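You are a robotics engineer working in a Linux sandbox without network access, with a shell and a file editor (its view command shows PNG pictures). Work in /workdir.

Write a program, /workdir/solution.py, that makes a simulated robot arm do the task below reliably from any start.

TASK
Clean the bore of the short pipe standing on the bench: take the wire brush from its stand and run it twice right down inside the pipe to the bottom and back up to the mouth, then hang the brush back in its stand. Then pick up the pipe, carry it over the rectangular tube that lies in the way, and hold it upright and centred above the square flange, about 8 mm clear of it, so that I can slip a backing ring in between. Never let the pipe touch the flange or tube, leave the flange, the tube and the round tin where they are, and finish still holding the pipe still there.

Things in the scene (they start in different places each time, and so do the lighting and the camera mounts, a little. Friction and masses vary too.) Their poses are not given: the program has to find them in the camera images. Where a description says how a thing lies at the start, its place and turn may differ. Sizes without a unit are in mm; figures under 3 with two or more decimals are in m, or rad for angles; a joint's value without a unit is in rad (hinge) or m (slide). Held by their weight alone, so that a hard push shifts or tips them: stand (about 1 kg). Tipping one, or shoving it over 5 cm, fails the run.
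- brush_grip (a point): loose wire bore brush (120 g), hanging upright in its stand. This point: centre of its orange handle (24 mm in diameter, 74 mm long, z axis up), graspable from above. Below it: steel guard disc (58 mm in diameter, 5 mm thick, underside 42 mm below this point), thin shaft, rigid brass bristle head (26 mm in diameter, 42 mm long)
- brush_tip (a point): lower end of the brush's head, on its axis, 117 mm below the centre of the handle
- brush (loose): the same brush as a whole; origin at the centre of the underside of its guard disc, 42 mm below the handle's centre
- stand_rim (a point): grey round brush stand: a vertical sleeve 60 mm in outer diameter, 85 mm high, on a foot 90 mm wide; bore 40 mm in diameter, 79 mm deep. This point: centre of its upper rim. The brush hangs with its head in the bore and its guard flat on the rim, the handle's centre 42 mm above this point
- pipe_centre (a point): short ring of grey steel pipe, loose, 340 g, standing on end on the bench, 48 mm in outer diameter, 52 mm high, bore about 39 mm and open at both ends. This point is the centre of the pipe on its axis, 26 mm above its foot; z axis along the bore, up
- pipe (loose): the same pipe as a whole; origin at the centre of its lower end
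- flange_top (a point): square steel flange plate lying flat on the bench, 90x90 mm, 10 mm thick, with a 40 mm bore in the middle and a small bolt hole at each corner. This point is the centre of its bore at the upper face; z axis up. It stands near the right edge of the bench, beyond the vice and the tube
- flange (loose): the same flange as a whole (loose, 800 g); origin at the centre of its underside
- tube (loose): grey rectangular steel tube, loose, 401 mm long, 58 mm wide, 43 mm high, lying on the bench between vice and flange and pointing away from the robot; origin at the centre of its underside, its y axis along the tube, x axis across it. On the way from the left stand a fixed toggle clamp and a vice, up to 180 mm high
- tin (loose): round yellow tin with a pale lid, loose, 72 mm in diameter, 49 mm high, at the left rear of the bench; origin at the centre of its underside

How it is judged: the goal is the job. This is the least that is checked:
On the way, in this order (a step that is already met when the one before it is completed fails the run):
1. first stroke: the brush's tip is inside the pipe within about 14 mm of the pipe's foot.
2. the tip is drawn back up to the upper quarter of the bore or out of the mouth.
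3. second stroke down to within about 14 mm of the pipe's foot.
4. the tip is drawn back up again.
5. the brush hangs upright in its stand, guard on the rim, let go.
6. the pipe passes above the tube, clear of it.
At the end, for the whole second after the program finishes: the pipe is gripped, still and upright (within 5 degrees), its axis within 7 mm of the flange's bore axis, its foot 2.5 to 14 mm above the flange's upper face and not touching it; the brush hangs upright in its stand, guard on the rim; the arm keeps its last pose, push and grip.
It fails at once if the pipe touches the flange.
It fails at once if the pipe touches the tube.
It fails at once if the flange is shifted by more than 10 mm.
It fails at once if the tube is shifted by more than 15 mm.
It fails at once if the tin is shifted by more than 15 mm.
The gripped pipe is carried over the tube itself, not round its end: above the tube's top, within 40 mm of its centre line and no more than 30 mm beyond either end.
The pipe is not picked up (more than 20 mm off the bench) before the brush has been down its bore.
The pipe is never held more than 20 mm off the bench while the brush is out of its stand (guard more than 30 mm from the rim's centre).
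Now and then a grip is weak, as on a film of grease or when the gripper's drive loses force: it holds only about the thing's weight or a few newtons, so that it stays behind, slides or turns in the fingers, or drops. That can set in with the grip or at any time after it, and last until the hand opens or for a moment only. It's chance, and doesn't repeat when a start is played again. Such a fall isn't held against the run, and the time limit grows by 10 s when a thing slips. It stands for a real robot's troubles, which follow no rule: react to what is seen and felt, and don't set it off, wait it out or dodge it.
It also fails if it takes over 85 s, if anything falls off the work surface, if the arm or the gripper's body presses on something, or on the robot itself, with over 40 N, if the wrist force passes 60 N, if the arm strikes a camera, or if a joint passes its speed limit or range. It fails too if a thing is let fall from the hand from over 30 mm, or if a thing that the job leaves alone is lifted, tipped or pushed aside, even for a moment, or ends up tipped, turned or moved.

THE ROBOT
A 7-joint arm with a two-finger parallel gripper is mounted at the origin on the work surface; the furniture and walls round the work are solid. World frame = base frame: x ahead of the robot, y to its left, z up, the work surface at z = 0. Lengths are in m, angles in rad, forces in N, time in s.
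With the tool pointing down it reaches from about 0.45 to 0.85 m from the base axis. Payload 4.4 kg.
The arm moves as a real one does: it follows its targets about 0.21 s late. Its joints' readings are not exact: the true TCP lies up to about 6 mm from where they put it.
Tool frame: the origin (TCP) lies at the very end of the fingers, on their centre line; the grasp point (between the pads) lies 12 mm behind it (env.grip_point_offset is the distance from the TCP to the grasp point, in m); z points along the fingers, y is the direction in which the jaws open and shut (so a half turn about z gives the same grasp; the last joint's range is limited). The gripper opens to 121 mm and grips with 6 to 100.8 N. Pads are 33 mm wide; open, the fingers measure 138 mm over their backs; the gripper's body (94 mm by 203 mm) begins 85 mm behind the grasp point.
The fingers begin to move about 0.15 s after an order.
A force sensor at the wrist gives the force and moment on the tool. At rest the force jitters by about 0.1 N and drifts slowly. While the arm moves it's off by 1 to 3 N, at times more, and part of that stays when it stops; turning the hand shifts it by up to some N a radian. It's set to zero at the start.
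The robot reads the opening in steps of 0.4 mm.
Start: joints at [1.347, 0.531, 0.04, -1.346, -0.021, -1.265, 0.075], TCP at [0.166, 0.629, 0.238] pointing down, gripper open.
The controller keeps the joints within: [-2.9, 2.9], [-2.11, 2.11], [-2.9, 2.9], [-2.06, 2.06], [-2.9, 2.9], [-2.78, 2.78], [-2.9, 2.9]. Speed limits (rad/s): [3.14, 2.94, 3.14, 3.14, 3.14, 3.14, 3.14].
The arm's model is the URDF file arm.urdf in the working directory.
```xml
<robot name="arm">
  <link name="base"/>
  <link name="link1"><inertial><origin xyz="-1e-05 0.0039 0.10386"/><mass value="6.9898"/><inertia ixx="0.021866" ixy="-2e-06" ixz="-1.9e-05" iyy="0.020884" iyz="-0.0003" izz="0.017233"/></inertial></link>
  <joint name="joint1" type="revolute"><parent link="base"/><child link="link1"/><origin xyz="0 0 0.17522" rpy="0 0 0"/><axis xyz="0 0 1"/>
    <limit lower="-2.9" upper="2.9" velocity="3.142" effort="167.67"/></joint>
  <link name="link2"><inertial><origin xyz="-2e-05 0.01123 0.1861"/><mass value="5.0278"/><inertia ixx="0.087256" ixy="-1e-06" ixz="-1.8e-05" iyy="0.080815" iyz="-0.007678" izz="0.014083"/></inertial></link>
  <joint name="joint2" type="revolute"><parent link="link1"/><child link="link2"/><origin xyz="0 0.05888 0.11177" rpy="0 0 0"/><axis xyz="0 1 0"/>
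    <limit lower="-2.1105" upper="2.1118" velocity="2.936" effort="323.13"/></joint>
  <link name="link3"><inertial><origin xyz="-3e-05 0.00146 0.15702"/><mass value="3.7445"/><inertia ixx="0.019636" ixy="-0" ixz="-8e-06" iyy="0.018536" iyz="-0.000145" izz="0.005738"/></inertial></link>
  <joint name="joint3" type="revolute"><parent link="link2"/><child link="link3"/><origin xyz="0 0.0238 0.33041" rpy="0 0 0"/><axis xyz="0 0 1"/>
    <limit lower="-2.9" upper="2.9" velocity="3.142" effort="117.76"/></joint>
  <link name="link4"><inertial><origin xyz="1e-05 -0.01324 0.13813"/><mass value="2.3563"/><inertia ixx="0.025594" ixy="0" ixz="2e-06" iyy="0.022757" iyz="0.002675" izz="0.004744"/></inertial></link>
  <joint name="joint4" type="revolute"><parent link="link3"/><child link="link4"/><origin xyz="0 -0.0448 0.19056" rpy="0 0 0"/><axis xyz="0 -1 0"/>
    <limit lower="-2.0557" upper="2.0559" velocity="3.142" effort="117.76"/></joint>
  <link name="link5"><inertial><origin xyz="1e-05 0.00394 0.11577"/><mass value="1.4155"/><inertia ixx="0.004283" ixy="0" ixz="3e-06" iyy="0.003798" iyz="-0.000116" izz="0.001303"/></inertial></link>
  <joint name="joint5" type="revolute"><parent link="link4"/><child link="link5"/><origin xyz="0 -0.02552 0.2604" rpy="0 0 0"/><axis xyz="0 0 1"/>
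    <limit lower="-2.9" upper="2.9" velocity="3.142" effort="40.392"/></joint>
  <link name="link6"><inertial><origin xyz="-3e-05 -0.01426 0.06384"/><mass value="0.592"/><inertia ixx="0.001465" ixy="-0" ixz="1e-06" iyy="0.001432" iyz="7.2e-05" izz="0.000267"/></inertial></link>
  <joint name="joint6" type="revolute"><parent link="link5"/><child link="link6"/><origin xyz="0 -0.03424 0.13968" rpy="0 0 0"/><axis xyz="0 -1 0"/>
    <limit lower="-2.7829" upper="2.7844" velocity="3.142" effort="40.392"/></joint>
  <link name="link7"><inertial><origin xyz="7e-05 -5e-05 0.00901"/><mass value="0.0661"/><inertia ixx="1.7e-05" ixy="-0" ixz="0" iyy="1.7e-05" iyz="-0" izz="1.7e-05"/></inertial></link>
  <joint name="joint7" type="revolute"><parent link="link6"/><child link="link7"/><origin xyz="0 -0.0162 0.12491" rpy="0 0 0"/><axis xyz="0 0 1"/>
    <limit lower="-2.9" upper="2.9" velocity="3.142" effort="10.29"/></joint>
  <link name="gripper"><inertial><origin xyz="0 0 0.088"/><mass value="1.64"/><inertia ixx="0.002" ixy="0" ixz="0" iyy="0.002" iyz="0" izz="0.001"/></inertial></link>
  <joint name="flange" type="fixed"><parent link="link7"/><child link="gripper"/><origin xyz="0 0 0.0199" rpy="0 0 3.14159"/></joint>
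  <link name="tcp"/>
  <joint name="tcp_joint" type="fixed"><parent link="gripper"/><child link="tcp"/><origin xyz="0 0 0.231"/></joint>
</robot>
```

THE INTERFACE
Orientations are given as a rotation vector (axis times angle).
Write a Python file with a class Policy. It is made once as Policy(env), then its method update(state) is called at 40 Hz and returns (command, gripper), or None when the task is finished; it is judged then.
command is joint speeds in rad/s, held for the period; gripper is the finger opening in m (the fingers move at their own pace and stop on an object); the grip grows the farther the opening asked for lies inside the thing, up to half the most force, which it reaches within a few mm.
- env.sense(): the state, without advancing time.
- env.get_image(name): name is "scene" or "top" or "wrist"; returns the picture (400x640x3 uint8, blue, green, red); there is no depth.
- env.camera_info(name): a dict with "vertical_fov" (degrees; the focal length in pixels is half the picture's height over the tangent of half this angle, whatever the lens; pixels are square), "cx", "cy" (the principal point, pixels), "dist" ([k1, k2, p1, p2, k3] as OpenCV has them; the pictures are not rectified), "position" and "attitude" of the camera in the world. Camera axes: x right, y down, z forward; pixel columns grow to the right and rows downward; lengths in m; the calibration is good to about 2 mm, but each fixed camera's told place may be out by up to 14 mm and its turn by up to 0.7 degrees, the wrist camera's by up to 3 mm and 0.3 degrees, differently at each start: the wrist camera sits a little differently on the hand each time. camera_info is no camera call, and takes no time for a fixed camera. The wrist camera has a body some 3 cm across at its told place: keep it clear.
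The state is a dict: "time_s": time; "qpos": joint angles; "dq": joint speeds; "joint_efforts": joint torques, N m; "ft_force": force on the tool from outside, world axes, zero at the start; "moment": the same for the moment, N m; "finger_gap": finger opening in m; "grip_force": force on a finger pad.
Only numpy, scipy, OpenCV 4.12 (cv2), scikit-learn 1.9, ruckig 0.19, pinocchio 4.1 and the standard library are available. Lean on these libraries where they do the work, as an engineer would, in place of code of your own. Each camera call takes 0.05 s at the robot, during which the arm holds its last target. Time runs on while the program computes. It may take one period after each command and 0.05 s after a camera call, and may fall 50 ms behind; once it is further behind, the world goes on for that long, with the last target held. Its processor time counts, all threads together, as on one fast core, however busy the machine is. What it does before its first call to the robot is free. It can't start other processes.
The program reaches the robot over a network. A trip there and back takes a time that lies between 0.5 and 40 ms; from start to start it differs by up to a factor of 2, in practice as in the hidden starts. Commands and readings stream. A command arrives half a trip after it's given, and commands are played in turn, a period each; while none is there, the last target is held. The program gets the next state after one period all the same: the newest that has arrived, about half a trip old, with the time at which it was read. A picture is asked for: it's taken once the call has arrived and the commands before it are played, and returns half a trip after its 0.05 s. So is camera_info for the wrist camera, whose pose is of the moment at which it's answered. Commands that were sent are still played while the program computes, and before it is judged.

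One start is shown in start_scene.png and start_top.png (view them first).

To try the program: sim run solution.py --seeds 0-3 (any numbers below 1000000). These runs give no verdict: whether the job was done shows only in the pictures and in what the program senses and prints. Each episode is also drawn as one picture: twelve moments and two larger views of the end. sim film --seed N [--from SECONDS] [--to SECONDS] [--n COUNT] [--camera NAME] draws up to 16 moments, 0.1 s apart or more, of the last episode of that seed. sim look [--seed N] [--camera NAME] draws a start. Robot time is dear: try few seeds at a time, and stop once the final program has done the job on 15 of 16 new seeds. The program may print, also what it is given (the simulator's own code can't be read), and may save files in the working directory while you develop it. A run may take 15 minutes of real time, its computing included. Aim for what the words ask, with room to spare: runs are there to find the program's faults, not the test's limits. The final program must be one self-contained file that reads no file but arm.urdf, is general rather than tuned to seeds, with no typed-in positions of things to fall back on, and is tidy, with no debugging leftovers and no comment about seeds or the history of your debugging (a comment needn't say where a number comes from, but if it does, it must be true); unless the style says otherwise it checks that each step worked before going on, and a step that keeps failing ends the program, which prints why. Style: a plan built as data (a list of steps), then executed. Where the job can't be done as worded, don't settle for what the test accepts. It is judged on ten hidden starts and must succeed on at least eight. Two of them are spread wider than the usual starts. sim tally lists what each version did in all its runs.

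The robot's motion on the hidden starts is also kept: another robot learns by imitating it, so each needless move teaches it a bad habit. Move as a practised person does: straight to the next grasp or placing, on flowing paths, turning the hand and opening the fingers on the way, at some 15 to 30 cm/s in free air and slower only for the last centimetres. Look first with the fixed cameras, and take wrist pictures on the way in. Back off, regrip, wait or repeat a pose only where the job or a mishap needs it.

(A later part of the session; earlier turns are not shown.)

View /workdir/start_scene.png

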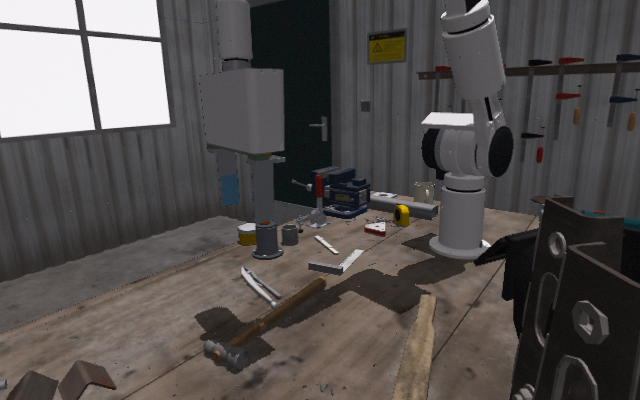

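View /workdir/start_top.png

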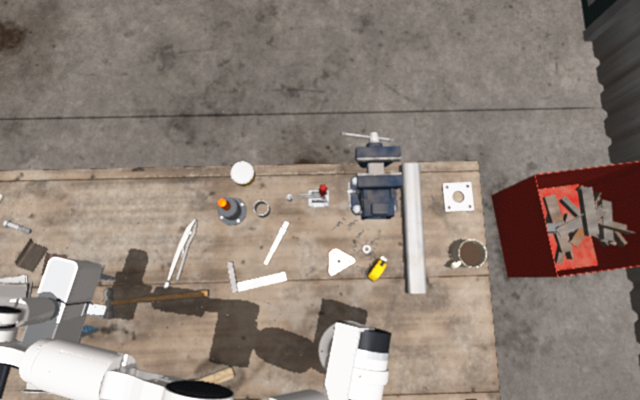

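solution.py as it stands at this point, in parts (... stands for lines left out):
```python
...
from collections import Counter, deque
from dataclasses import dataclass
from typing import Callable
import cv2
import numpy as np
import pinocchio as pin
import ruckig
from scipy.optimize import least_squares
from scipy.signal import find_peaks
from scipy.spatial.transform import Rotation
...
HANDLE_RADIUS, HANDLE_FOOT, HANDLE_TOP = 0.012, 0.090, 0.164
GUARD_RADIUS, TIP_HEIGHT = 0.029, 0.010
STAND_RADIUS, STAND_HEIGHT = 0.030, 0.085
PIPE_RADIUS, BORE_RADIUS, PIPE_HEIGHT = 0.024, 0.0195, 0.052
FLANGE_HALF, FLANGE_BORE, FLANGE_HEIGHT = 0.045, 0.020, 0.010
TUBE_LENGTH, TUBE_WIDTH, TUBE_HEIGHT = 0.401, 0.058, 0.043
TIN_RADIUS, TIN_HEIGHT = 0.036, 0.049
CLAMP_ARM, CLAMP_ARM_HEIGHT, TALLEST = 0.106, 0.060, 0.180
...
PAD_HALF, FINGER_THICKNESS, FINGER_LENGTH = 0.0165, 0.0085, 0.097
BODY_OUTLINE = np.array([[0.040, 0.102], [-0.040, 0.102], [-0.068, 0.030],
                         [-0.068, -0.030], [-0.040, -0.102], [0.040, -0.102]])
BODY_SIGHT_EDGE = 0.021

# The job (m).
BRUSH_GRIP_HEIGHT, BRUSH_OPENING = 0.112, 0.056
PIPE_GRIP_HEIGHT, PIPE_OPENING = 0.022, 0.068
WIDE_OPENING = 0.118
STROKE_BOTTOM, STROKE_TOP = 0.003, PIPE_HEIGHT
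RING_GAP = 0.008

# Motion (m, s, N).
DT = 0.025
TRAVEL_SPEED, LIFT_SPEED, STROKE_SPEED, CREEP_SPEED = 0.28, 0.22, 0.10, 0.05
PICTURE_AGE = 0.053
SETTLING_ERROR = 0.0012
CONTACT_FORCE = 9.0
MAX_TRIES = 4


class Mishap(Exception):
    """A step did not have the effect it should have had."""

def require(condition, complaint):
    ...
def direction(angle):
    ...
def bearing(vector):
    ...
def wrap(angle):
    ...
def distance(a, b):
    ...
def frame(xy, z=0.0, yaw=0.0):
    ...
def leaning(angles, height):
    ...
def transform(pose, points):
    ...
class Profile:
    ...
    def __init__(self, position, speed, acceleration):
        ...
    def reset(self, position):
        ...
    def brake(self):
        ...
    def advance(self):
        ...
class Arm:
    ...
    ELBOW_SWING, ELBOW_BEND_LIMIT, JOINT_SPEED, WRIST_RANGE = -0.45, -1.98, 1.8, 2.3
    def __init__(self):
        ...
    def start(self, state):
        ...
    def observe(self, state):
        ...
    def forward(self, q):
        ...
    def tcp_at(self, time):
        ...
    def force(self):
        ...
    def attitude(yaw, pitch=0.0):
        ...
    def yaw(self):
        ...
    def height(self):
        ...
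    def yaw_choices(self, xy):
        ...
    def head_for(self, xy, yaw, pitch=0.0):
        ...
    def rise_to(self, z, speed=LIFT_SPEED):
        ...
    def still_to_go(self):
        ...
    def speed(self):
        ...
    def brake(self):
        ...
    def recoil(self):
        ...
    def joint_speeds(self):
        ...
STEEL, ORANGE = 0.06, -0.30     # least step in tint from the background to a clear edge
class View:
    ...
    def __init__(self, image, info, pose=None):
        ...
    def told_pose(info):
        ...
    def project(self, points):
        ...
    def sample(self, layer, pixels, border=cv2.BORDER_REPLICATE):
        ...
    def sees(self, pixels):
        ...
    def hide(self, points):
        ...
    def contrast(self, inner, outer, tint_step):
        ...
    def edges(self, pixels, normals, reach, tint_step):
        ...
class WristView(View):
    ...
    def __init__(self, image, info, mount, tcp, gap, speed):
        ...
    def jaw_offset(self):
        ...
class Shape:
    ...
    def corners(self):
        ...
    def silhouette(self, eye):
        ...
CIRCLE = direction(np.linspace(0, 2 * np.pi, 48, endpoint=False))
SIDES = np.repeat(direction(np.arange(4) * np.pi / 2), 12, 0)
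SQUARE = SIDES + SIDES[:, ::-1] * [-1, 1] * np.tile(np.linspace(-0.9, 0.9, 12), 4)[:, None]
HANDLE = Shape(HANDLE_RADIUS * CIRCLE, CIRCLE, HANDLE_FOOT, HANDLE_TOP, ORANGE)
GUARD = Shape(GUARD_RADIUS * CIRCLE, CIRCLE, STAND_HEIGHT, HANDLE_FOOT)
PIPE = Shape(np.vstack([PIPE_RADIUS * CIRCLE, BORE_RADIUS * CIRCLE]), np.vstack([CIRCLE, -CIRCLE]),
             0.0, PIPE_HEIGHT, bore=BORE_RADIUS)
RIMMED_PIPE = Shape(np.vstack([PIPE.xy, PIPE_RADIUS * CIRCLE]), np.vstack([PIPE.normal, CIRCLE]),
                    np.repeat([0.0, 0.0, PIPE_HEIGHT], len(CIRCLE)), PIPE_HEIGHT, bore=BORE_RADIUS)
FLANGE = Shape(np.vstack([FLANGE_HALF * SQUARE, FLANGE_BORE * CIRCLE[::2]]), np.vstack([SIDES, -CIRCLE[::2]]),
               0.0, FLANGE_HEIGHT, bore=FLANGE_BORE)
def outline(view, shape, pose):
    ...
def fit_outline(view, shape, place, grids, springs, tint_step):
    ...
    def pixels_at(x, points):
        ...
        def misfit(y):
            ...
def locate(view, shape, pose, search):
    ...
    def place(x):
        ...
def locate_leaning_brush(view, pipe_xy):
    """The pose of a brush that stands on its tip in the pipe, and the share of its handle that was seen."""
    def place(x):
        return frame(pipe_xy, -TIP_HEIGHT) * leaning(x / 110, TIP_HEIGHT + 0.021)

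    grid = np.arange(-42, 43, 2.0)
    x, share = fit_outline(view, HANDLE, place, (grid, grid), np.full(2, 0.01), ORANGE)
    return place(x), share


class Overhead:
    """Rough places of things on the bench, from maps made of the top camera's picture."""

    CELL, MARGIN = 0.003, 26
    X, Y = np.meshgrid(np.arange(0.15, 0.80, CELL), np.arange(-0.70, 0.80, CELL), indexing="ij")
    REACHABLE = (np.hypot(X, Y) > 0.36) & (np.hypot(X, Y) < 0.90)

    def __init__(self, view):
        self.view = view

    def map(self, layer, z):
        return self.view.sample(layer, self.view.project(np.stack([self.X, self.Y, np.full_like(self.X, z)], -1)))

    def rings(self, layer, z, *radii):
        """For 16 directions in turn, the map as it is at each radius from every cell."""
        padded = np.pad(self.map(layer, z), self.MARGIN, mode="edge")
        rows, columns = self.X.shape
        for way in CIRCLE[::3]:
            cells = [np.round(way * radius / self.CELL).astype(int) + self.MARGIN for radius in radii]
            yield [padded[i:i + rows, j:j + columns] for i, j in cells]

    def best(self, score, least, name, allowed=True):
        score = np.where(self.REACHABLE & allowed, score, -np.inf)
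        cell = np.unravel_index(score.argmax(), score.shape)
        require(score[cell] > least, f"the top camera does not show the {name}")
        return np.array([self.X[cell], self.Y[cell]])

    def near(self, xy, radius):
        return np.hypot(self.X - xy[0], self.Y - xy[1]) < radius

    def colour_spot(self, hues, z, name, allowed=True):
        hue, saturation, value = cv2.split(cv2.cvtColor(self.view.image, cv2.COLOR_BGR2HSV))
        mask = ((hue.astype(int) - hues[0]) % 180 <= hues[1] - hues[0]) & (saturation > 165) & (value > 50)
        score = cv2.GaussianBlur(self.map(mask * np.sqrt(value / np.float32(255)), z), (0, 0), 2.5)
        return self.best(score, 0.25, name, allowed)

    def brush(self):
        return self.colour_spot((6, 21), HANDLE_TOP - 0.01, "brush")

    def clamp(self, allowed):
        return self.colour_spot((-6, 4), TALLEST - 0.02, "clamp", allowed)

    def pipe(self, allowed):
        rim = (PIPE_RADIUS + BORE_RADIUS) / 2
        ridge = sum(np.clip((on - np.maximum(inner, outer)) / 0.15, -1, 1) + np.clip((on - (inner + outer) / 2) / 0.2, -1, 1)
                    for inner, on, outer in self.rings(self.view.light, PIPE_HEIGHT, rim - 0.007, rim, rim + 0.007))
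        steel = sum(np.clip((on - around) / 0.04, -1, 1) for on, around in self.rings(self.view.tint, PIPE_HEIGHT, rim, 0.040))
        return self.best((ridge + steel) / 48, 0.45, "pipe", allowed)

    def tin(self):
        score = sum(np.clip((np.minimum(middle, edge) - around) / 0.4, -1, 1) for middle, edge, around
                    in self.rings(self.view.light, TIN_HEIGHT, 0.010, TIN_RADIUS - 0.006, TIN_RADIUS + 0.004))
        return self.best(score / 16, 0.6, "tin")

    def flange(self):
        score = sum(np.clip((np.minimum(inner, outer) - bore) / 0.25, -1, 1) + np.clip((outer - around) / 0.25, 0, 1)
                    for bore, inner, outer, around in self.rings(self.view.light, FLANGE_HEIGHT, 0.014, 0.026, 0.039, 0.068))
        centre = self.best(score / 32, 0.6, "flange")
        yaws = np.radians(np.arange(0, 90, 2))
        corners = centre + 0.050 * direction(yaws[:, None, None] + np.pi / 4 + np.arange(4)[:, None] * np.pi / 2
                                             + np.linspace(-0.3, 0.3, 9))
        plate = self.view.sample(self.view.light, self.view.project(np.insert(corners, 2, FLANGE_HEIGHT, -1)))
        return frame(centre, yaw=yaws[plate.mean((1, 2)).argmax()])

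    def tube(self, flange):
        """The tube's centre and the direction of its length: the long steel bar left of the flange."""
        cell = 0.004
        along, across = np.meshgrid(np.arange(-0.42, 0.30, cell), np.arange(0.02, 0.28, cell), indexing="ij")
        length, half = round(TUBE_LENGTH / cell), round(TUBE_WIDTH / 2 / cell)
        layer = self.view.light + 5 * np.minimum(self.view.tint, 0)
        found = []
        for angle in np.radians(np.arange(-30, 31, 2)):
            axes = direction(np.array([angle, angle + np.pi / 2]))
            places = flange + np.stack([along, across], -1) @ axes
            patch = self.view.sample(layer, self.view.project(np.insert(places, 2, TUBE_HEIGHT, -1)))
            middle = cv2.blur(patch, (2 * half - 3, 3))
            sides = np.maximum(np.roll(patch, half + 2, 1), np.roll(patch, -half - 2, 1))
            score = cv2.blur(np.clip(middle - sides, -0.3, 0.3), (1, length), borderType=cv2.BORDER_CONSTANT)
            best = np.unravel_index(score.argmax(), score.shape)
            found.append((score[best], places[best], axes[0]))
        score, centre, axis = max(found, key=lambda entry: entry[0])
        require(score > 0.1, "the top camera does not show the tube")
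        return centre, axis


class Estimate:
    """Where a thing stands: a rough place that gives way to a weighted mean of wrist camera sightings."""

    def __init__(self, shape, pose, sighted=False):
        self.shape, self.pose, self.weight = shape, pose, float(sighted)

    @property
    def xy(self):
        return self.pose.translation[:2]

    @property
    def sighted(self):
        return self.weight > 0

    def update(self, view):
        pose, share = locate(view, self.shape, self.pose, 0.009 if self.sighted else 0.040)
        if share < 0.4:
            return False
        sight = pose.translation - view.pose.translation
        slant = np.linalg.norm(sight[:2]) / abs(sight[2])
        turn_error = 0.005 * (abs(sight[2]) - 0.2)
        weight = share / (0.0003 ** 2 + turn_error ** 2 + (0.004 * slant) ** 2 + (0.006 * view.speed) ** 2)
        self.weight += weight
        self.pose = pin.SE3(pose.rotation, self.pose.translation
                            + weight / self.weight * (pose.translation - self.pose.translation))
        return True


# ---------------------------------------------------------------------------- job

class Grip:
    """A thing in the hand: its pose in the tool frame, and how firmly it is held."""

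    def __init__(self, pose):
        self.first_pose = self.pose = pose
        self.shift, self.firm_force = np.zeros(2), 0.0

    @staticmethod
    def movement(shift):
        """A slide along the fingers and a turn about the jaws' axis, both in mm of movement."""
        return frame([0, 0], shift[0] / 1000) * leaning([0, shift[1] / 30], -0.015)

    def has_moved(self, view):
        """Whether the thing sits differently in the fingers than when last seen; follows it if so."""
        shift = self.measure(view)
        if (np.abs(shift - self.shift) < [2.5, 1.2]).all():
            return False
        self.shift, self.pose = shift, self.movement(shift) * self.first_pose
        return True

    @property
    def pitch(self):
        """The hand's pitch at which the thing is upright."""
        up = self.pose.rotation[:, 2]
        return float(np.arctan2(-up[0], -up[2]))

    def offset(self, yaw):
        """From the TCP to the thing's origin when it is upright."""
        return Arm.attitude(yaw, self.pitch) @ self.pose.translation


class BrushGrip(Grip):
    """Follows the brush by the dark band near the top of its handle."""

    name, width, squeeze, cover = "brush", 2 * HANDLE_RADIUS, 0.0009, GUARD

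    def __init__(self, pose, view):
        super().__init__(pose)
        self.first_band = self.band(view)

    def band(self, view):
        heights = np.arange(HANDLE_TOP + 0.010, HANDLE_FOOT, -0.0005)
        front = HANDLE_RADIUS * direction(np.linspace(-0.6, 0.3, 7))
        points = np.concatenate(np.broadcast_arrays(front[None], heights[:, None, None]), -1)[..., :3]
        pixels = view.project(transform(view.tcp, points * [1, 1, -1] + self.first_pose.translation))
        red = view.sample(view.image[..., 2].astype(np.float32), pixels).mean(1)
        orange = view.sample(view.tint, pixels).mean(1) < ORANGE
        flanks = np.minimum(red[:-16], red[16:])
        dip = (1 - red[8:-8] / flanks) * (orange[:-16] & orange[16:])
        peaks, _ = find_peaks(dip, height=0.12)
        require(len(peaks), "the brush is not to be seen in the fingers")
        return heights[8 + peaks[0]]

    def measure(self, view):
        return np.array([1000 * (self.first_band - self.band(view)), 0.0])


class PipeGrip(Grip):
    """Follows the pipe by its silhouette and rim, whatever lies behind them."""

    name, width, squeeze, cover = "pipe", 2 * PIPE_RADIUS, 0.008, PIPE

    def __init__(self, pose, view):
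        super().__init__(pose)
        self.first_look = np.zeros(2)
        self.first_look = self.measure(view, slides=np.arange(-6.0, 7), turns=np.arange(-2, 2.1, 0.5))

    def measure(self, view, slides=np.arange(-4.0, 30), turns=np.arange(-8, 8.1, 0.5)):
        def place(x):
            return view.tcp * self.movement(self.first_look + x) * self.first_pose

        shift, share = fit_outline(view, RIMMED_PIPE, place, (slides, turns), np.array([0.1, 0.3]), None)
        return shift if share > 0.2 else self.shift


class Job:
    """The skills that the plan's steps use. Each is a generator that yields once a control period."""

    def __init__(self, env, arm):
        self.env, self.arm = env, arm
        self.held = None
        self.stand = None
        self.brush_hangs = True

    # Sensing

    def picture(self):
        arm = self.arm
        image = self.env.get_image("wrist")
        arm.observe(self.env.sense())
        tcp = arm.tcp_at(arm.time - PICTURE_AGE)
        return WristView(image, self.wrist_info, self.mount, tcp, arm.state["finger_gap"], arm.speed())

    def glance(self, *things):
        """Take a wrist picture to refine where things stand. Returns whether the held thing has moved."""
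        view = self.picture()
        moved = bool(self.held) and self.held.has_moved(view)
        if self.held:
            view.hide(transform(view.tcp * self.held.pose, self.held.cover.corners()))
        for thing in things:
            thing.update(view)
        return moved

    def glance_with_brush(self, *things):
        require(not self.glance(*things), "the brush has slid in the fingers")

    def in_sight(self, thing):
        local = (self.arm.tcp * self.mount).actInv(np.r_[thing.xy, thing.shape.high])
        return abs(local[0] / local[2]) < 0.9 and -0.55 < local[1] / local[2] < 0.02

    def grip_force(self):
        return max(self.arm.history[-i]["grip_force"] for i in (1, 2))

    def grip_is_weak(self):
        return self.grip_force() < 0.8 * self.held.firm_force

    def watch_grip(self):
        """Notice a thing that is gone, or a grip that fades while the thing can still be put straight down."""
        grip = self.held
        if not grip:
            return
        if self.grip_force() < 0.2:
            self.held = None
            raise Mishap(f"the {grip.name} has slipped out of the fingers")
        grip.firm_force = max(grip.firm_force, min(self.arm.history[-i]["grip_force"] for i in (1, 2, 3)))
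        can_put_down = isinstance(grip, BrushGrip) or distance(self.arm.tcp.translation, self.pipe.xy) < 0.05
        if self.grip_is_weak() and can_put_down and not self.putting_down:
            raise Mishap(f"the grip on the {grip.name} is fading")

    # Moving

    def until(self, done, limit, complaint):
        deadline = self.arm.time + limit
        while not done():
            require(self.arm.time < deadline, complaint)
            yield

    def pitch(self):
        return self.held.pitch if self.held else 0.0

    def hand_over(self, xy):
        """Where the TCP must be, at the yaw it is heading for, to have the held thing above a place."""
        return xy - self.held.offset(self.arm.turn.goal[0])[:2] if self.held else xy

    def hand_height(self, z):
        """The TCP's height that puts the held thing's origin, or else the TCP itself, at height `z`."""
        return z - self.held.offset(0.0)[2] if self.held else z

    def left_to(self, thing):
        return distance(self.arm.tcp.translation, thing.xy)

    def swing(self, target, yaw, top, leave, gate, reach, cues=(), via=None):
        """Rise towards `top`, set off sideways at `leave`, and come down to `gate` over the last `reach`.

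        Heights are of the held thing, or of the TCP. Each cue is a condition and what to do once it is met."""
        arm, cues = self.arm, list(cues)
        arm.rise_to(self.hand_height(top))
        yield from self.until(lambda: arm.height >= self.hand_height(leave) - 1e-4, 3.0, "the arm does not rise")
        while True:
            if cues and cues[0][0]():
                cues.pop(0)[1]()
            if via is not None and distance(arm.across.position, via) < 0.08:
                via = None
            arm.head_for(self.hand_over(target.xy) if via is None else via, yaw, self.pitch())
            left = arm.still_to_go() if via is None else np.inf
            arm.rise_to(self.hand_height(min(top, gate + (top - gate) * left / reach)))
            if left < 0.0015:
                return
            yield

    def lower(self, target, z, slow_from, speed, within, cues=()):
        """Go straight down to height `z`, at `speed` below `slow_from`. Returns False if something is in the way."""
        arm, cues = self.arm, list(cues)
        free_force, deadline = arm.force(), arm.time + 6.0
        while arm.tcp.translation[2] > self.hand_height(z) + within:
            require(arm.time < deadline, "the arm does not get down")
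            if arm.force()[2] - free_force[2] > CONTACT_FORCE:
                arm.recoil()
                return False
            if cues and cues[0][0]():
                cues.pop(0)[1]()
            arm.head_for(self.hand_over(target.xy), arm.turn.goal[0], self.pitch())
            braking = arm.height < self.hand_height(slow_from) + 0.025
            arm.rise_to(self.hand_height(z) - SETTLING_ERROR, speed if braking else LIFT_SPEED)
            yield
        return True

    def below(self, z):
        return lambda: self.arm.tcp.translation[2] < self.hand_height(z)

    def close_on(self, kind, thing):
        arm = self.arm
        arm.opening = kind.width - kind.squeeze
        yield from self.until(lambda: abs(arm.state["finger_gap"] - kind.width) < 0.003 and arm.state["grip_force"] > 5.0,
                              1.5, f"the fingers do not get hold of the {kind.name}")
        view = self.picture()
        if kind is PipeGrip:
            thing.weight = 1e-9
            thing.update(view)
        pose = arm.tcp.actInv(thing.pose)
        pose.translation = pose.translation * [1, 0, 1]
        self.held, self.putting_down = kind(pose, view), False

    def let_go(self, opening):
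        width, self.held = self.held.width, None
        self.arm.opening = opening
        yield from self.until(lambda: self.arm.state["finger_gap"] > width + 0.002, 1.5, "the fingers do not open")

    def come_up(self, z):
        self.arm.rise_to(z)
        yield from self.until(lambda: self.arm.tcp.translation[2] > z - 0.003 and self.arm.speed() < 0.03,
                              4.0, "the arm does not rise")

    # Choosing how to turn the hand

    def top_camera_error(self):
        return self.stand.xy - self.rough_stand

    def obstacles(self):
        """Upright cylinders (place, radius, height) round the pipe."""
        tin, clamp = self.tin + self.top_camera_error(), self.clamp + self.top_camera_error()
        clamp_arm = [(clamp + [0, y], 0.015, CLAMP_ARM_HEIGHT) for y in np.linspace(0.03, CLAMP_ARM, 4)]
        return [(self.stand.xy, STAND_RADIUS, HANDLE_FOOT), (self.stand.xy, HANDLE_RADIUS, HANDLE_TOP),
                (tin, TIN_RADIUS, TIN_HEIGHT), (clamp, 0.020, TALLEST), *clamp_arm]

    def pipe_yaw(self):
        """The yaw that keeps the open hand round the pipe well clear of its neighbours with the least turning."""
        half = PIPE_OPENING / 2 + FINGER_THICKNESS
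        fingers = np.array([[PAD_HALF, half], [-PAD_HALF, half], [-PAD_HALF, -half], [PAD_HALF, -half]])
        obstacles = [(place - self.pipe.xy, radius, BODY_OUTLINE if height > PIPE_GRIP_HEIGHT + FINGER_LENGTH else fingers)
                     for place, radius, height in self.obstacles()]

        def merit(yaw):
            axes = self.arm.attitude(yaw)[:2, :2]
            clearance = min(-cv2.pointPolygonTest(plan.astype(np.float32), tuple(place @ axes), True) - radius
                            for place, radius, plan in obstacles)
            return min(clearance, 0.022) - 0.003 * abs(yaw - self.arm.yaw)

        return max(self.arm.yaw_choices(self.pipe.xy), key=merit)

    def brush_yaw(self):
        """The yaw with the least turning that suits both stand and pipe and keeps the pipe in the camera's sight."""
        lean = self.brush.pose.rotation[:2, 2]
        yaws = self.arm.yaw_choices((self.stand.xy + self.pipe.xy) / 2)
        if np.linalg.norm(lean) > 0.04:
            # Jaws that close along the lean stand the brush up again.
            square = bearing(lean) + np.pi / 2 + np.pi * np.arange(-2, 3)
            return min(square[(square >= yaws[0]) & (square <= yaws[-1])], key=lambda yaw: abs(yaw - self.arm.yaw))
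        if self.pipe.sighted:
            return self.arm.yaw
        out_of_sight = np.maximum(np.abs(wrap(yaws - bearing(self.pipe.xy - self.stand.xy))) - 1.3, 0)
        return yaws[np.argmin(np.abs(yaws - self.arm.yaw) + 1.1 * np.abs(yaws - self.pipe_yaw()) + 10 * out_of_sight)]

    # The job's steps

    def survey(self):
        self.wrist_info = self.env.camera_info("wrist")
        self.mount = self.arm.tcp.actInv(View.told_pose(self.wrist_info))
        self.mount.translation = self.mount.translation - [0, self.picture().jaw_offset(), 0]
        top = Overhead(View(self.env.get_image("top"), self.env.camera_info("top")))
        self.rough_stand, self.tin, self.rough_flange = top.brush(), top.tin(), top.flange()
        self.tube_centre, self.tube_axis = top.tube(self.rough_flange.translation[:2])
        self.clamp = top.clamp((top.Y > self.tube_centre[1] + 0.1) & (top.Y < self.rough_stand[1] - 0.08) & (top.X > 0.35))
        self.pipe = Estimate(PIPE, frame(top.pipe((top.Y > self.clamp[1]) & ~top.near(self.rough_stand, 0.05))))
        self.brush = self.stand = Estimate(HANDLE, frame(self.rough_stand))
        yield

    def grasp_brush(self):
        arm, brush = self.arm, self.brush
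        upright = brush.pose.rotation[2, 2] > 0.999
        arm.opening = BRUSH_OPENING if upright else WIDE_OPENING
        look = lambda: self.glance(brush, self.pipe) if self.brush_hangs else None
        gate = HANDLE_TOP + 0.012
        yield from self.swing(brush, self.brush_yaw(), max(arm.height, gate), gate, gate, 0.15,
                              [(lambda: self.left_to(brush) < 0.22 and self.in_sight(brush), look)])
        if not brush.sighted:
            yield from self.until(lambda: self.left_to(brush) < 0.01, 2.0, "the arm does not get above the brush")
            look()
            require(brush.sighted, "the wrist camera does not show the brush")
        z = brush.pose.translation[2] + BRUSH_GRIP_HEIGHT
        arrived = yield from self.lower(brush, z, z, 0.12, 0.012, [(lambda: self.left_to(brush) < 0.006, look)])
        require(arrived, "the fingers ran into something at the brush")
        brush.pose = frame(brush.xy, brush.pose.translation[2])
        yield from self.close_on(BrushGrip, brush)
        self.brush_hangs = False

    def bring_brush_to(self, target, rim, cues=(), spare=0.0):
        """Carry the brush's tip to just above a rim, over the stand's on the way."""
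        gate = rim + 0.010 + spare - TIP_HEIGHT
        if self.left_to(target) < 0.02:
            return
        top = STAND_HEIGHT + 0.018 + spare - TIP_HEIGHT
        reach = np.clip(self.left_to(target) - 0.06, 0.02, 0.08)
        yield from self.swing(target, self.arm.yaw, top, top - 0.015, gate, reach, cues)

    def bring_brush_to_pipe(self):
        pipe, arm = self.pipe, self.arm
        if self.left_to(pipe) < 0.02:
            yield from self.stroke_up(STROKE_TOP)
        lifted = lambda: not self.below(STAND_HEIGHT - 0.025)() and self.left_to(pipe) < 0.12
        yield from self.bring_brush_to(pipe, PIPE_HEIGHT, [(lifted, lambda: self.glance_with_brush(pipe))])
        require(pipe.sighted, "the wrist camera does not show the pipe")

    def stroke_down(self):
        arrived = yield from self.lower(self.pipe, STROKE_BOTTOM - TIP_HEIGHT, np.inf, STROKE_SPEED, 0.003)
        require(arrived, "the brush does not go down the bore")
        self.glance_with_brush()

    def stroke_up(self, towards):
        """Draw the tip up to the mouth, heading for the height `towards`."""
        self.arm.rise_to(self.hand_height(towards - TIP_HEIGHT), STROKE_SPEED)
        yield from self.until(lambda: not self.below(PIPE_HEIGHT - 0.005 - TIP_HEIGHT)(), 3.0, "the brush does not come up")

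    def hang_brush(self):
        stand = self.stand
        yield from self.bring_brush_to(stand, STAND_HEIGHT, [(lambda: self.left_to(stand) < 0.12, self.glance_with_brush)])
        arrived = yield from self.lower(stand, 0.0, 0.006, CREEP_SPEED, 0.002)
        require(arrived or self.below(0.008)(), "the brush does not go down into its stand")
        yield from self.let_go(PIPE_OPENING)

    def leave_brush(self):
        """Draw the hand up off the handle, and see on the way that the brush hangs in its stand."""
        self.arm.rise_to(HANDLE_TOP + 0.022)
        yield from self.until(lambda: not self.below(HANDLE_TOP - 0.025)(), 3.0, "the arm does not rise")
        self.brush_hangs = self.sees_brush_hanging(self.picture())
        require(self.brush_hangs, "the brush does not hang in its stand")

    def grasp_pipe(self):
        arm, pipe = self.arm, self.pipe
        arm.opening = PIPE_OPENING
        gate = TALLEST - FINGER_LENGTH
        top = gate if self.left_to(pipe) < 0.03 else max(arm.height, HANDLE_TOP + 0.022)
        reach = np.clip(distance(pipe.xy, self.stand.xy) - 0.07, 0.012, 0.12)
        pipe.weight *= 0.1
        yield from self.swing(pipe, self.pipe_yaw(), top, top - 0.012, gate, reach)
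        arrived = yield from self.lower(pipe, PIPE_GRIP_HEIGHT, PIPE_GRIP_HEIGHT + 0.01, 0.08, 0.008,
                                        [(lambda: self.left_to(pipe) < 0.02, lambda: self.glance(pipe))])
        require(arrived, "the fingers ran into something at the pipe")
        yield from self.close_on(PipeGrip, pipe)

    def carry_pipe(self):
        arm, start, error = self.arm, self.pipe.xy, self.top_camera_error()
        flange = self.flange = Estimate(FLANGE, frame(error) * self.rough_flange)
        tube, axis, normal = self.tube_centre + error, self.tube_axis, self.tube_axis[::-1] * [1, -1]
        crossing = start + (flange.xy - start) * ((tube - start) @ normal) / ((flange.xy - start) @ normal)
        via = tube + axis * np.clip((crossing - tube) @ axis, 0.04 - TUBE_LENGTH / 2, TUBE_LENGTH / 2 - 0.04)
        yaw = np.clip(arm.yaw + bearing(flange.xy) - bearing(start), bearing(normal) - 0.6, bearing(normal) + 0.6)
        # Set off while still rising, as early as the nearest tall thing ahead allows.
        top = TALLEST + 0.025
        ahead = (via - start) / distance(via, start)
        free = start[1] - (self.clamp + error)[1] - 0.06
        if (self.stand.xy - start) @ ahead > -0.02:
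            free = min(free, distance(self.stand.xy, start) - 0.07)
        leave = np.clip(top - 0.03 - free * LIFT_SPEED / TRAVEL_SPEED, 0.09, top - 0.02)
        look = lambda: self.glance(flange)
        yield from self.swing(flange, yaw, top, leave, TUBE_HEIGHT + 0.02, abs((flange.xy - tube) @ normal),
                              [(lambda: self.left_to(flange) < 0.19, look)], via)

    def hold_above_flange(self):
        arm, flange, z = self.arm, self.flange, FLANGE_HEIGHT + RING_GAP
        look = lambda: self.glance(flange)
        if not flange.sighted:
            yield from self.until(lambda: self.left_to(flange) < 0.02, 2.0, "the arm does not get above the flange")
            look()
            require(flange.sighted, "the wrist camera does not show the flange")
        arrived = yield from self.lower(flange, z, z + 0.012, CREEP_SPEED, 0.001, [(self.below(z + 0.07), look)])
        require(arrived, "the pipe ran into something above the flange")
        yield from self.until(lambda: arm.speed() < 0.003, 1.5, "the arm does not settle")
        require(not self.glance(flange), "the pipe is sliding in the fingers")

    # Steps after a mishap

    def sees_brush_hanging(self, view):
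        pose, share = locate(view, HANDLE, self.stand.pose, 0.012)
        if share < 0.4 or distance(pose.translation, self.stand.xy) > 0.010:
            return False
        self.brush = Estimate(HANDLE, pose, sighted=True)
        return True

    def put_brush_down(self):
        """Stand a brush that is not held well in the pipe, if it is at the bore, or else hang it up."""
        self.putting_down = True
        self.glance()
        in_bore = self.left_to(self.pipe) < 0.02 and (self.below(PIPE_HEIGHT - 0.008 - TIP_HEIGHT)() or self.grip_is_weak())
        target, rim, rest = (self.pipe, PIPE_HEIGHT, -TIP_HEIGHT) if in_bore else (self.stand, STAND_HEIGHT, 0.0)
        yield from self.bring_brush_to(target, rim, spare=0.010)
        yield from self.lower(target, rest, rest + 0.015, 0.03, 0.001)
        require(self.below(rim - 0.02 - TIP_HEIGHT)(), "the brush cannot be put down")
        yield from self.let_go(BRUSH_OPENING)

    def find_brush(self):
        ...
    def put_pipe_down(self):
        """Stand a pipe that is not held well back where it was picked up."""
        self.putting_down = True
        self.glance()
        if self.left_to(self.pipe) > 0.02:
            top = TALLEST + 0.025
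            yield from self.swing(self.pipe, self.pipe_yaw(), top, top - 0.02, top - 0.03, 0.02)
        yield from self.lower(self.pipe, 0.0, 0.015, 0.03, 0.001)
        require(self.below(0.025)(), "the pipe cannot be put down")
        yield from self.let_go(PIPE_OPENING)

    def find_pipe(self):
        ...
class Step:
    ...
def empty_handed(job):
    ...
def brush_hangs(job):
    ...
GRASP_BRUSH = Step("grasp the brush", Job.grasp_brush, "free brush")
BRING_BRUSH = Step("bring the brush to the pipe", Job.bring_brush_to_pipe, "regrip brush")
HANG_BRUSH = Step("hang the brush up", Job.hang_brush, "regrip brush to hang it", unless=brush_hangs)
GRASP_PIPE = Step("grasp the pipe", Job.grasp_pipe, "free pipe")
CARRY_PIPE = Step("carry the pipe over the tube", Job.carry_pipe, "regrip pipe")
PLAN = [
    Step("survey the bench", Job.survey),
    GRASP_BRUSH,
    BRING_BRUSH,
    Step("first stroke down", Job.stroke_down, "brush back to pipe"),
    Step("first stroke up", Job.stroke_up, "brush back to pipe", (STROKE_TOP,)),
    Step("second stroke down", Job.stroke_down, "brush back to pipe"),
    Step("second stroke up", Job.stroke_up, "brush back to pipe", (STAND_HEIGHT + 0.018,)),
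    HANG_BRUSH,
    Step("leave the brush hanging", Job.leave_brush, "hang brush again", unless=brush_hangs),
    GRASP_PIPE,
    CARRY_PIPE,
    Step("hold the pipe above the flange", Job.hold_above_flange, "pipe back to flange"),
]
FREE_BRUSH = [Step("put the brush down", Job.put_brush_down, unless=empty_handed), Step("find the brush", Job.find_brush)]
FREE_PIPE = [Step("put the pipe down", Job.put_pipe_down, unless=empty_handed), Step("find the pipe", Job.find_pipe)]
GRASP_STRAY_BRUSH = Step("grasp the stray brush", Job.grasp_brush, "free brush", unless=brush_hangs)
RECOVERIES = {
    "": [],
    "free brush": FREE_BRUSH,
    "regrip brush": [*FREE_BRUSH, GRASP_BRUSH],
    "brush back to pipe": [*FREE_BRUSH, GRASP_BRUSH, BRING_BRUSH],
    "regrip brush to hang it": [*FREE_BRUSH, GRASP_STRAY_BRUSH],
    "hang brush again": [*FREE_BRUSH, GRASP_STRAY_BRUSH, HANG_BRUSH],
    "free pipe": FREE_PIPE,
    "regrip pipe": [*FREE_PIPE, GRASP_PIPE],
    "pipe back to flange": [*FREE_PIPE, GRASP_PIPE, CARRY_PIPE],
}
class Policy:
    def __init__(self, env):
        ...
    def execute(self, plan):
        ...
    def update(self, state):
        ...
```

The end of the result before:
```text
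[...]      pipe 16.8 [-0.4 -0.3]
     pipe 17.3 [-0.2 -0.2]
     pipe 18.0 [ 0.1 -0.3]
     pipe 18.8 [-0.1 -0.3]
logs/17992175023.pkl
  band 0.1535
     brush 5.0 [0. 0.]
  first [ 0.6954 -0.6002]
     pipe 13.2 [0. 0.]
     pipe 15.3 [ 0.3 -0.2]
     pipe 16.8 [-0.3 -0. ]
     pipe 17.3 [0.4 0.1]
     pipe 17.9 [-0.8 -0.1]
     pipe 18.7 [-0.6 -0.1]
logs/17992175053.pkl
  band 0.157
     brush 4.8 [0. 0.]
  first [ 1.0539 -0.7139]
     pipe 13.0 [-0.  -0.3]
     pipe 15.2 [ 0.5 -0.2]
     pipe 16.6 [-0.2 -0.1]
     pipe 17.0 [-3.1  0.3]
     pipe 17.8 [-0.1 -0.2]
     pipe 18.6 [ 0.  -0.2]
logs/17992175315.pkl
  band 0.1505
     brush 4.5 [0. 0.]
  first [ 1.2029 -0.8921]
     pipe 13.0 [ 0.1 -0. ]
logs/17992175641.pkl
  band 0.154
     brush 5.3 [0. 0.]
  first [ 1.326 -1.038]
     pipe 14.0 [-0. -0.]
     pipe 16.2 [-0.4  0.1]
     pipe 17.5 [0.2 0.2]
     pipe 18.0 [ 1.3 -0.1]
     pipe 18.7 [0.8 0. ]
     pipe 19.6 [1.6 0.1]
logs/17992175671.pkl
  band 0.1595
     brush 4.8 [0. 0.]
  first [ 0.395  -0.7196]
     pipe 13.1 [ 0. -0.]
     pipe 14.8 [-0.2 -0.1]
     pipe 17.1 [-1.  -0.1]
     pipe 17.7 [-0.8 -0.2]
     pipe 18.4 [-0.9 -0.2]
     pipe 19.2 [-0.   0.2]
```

```bash
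cd /workdir; python3 - <<'E'
s=open('solution.py').read()
def between(a,b,new):
    global s
    i=s.index(a); j=s.index(b,i) if b else len(s); s=s[:i]+new+s[j:]
def rep(a,b):
    global s
    assert s.count(a)==1,(a,s.count(a)); s=s.replace(a,b)
between("    def has_moved","    @property\n    def pitch",'''    def has_moved(self, view):
        """Follow the thing in the fingers, and tell whether it has moved since it was last seen."""
        before, self.shift = self.shift, self.measure(view)
        shifted = (np.abs(self.shift) > self.SHIFT_NOISE).any()
        self.pose = self.movement(self.shift * shifted) * self.first_pose
        return (np.abs(self.shift - before) > self.SHIFT_NOISE).any()

''')
rep('''how firmly it is held."""
''','''how firmly it is held."""

    SHIFT_NOISE = np.array([3.3, 1.3])
''')
between("        if self.grip_force() < 0.2:","    # Moving",'''        if self.arm.state["finger_gap"] < grip.width - 0.003:
            self.held = None
            raise Mishap(f"the {grip.name} has slipped out of the fingers")
        grip.firm_force = max(grip.firm_force, min(self.arm.history[-i]["grip_force"] for i in (1, 2, 3)))
        if self.grip_is_weak() and not self.putting_down:
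            self.arm.opening = grip.width - FULL_SQUEEZE
            can_put_down = isinstance(grip, BrushGrip) or self.left_to(self.pipe) < 0.05
            require(not can_put_down, f"the grip on the {grip.name} is fading")

''')
rep("2 * PIPE_RADIUS, 0.008, PIPE","2 * PIPE_RADIUS, FULL_SQUEEZE, PIPE")
rep("WIDE_OPENING = 0.118","WIDE_OPENING, FULL_SQUEEZE = 0.118, 0.008")
rep("CREEP_SPEED = 0.28, 0.22, 0.10, 0.05","CREEP_SPEED, FEEL_SPEED = 0.28, 0.22, 0.10, 0.05, 0.015")
rep("CONTACT_FORCE = 9.0","CONTACT_FORCE = 7.0")
rep("rest + 0.015, 0.03, 0.001","rest + 0.006, FEEL_SPEED, 0.001")
rep("0.0, 0.015, 0.03, 0.001","0.0, 0.006, FEEL_SPEED, 0.001")
rep('''            braking = arm.height < self.hand_height(slow_from) + 0.025
            arm.rise_to(self.hand_height(z) - SETTLING_ERROR, speed if braking else LIFT_SPEED)
''','''            braking_room = max(arm.height - self.hand_height(slow_from), 0.0)
            arm.rise_to(self.hand_height(z) - SETTLING_ERROR, min(LIFT_SPEED, speed + 4.0 * braking_room))
''')
s=s.replace('''        self.putting_down = True
        self.glance()
''','''        yield from self.take_stock()
''')
rep('''    def put_brush_down(self):''','''    def take_stock(self):
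        """Feel whether the thing is still in the fingers, and see how it sits there."""
        self.putting_down = True
        yield from self.until(lambda: self.grip_force() > 0.2, 0.6, "the fingers feel nothing")
        self.glance()

    def put_brush_down(self):''')
between("        arrived = yield from self.lower(flange, z, z + 0.012","    # Steps after",'''        arrived = yield from self.lower(flange, z, z + 0.008, CREEP_SPEED, 0.002, [(self.below(z + 0.07), look)])
        require(arrived, "the pipe ran into something above the flange")
        for _ in range(3):
            yield from self.until(lambda: arm.speed() < 0.004 and self.off_flange(z) < 0.003 or self.aim_at_flange(z),
                                  2.0, "the arm does not settle above the flange")
            if not look() and self.off_flange(z) < 0.003:
                return
        raise Mishap("the pipe keeps sliding in the fingers")

    def aim_at_flange(self, z):
        self.arm.head_for(self.hand_over(self.flange.xy), self.arm.turn.goal[0], self.pitch())
        self.arm.rise_to(self.hand_height(z) - SETTLING_ERROR, STROKE_SPEED)

    def off_flange(self, z):
        return np.linalg.norm((self.arm.tcp * self.held.pose).translation - [*self.flange.xy, z])

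''')
open('solution.py','w').write(s)
E
cat > dev/go.sh <<'E'
#!/bin/bash
# go.sh seeds [extra file] [python line]
cd /workdir; f=dev/dbg_$$.py; cat solution.py dev/tail.py $2 > $f; echo "$3" >> $f; sim run $f --seeds $1; rm $f
E
cat > dev/inj.py <<'E'
VERBOSE=False
_t0={}; _left={}
def inject(s,st,r):
    _t0.setdefault(s.step.name,st['time_s'])
    for k,(step,delay,ticks,extra) in enumerate(INJ):
        if k not in _left and step in _t0 and st['time_s']>=_t0[step]+delay and s.job.held:
            _left[k]=[ticks,s.job.held.width+extra]; print(f'  INJECT {st["time_s"]:.2f}')
        if k in _left and _left[k][0]>0:
            _left[k][0]-=1; return r[0],_left[k][1]
    return r
E
(dev/go.sh 7 dev/inj.py "INJ=[('first stroke up',0.4,8,.004),('carry the pipe over the tube',0.1,6,.003)]" > /tmp/o1 &
dev/go.sh 8 dev/inj.py "INJ=[('bring the brush to the pipe',0.3,8,.004),('carry the pipe over the tube',2.2,3,.0000)]" > /tmp/o2 &
dev/go.sh 9 dev/inj.py "INJ=[('bring the brush to the pipe',1.05,8,.004)]" > /tmp/o3 &
dev/go.sh 10 dev/inj.py "INJ=[('carry the pipe over the tube',1.2,8,.004)]" > /tmp/o4 & wait); cat /tmp/o[1-4]
```

```text
seed 7: ran (28.3 s, 0.18 s of it while the program computed)
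  peaks (forces smoothed over 0.04 s; joint_speed as a share of its limit): {'wrist_N': 42.31, 'joint_speed': 0.37}
  printed:
    0.00 survey the bench
    0.27 grasp the brush
    3.26 bring the brush to the pipe
    4.90 first stroke down
    5.88 first stroke up
      INJECT 6.28
    6.5 s, 'first stroke up': the grip on the brush is fading; recovering.
    6.48 put the brush down
    7.79 find the brush
    8.59 grasp the brush
    9.97 bring the brush to the pipe
    10.88 second stroke down
    11.73 second stroke up
    12.57 hang the brush up
    15.11 leave the brush hanging
    15.63 grasp the pipe
    17.76 carry the pipe over the tube
      INJECT 17.88
    18.1 s, 'carry the pipe over the tube': the grip on the pipe is fading; recovering.
    18.07 put the pipe down
    19.51 find the pipe
    20.28 grasp the pipe
    21.55 carry the pipe over the tube
    25.57 hold the pipe above the flange
    Done after 26.9 s.
    /workdir/dev/logs/17992182716.pkl
seed 7 drawn, picture: /workdir/pics/film_11_7.png
1 run
seed 8: ran (22.42 s, 0.24 s of it while the program computed)
  peaks (forces smoothed over 0.04 s; joint_speed as a share of its limit): {'wrist_N': 7.16, 'joint_speed': 0.33}
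  printed:
    0.00 survey the bench
    0.28 grasp the brush
    3.46 bring the brush to the pipe
      INJECT 3.77
    4.0 s, 'bring the brush to the pipe': the grip on the brush is fading; recovering.
    3.97 put the brush down
    4.2 s, 'put the brush down': the brush has slipped out of the fingers; recovering.
    4.22 find the brush
    4.49 grasp the brush
    5.94 bring the brush to the pipe
    7.47 first stroke down
    8.47 first stroke up
    9.32 second stroke down
    10.18 second stroke up
    11.02 hang the brush up
    13.43 leave the brush hanging
    13.95 grasp the pipe
    16.07 carry the pipe over the tube
      INJECT 18.28
    19.74 hold the pipe above the flange
    Done after 21.1 s.
    /workdir/dev/logs/17992182651.pkl
seed 8 drawn, picture: /workdir/pics/film_10_8.png
1 run
seed 9: ran (22.62 s, 0.07 s of it while the program computed)
  peaks (forces smoothed over 0.04 s; joint_speed as a share of its limit): {'wrist_N': 6.8, 'joint_speed': 0.47}
  printed:
    0.00 survey the bench
    0.21 grasp the brush
    3.37 bring the brush to the pipe
      INJECT 4.42
    4.6 s, 'bring the brush to the pipe': the grip on the brush is fading; recovering.
    4.62 put the brush down
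    4.9 s, 'put the brush down': the brush has slipped out of the fingers; recovering.
    4.92 find the brush
    5.33 grasp the brush
    8.9 s, 'grasp the brush': the fingers do not get hold of the brush; recovering.
    8.91 find the brush
    9.91 grasp the brush
    13.0 s, 'grasp the brush': the fingers do not get hold of the brush; recovering.
    12.98 find the brush
    13.98 grasp the brush
    16.4 s, 'grasp the brush': the fingers do not get hold of the brush; recovering.
    16.39 find the brush
    17.39 grasp the brush
    Giving up: 'grasp the brush' failed 4 times, last because the fingers do not get hold of the brush.
    /workdir/dev/logs/17992182729.pkl
seed 9 drawn, picture: /workdir/pics/film_12_9.png
1 run
seed 10: ran (17.97 s, 0.12 s of it while the program computed)
  peaks (forces smoothed over 0.04 s; joint_speed as a share of its limit): {'wrist_N': 7.74, 'joint_speed': 0.26}
  printed:
    0.00 survey the bench
    0.27 grasp the brush
    3.13 bring the brush to the pipe
    4.83 first stroke down
    5.78 first stroke up
    6.64 second stroke down
    7.49 second stroke up
    8.32 hang the brush up
    10.92 leave the brush hanging
    11.44 grasp the pipe
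    13.61 carry the pipe over the tube
      INJECT 14.82
    15.3 s, 'carry the pipe over the tube': the pipe has slipped out of the fingers; recovering.
    15.27 find the pipe
    16.0 s, 'find the pipe': the pipe is not where it stood; recovering.
    16.1 s, 'find the pipe': the pipe is not where it stood; recovering.
    16.1 s, 'find the pipe': the pipe is not where it stood; recovering.
    Giving up: 'find the pipe' failed 4 times, last because the pipe is not where it stood.
    /workdir/dev/logs/17992182307.pkl
seed 10 drawn, picture: /workdir/pics/film_13_10.png
1 run
```

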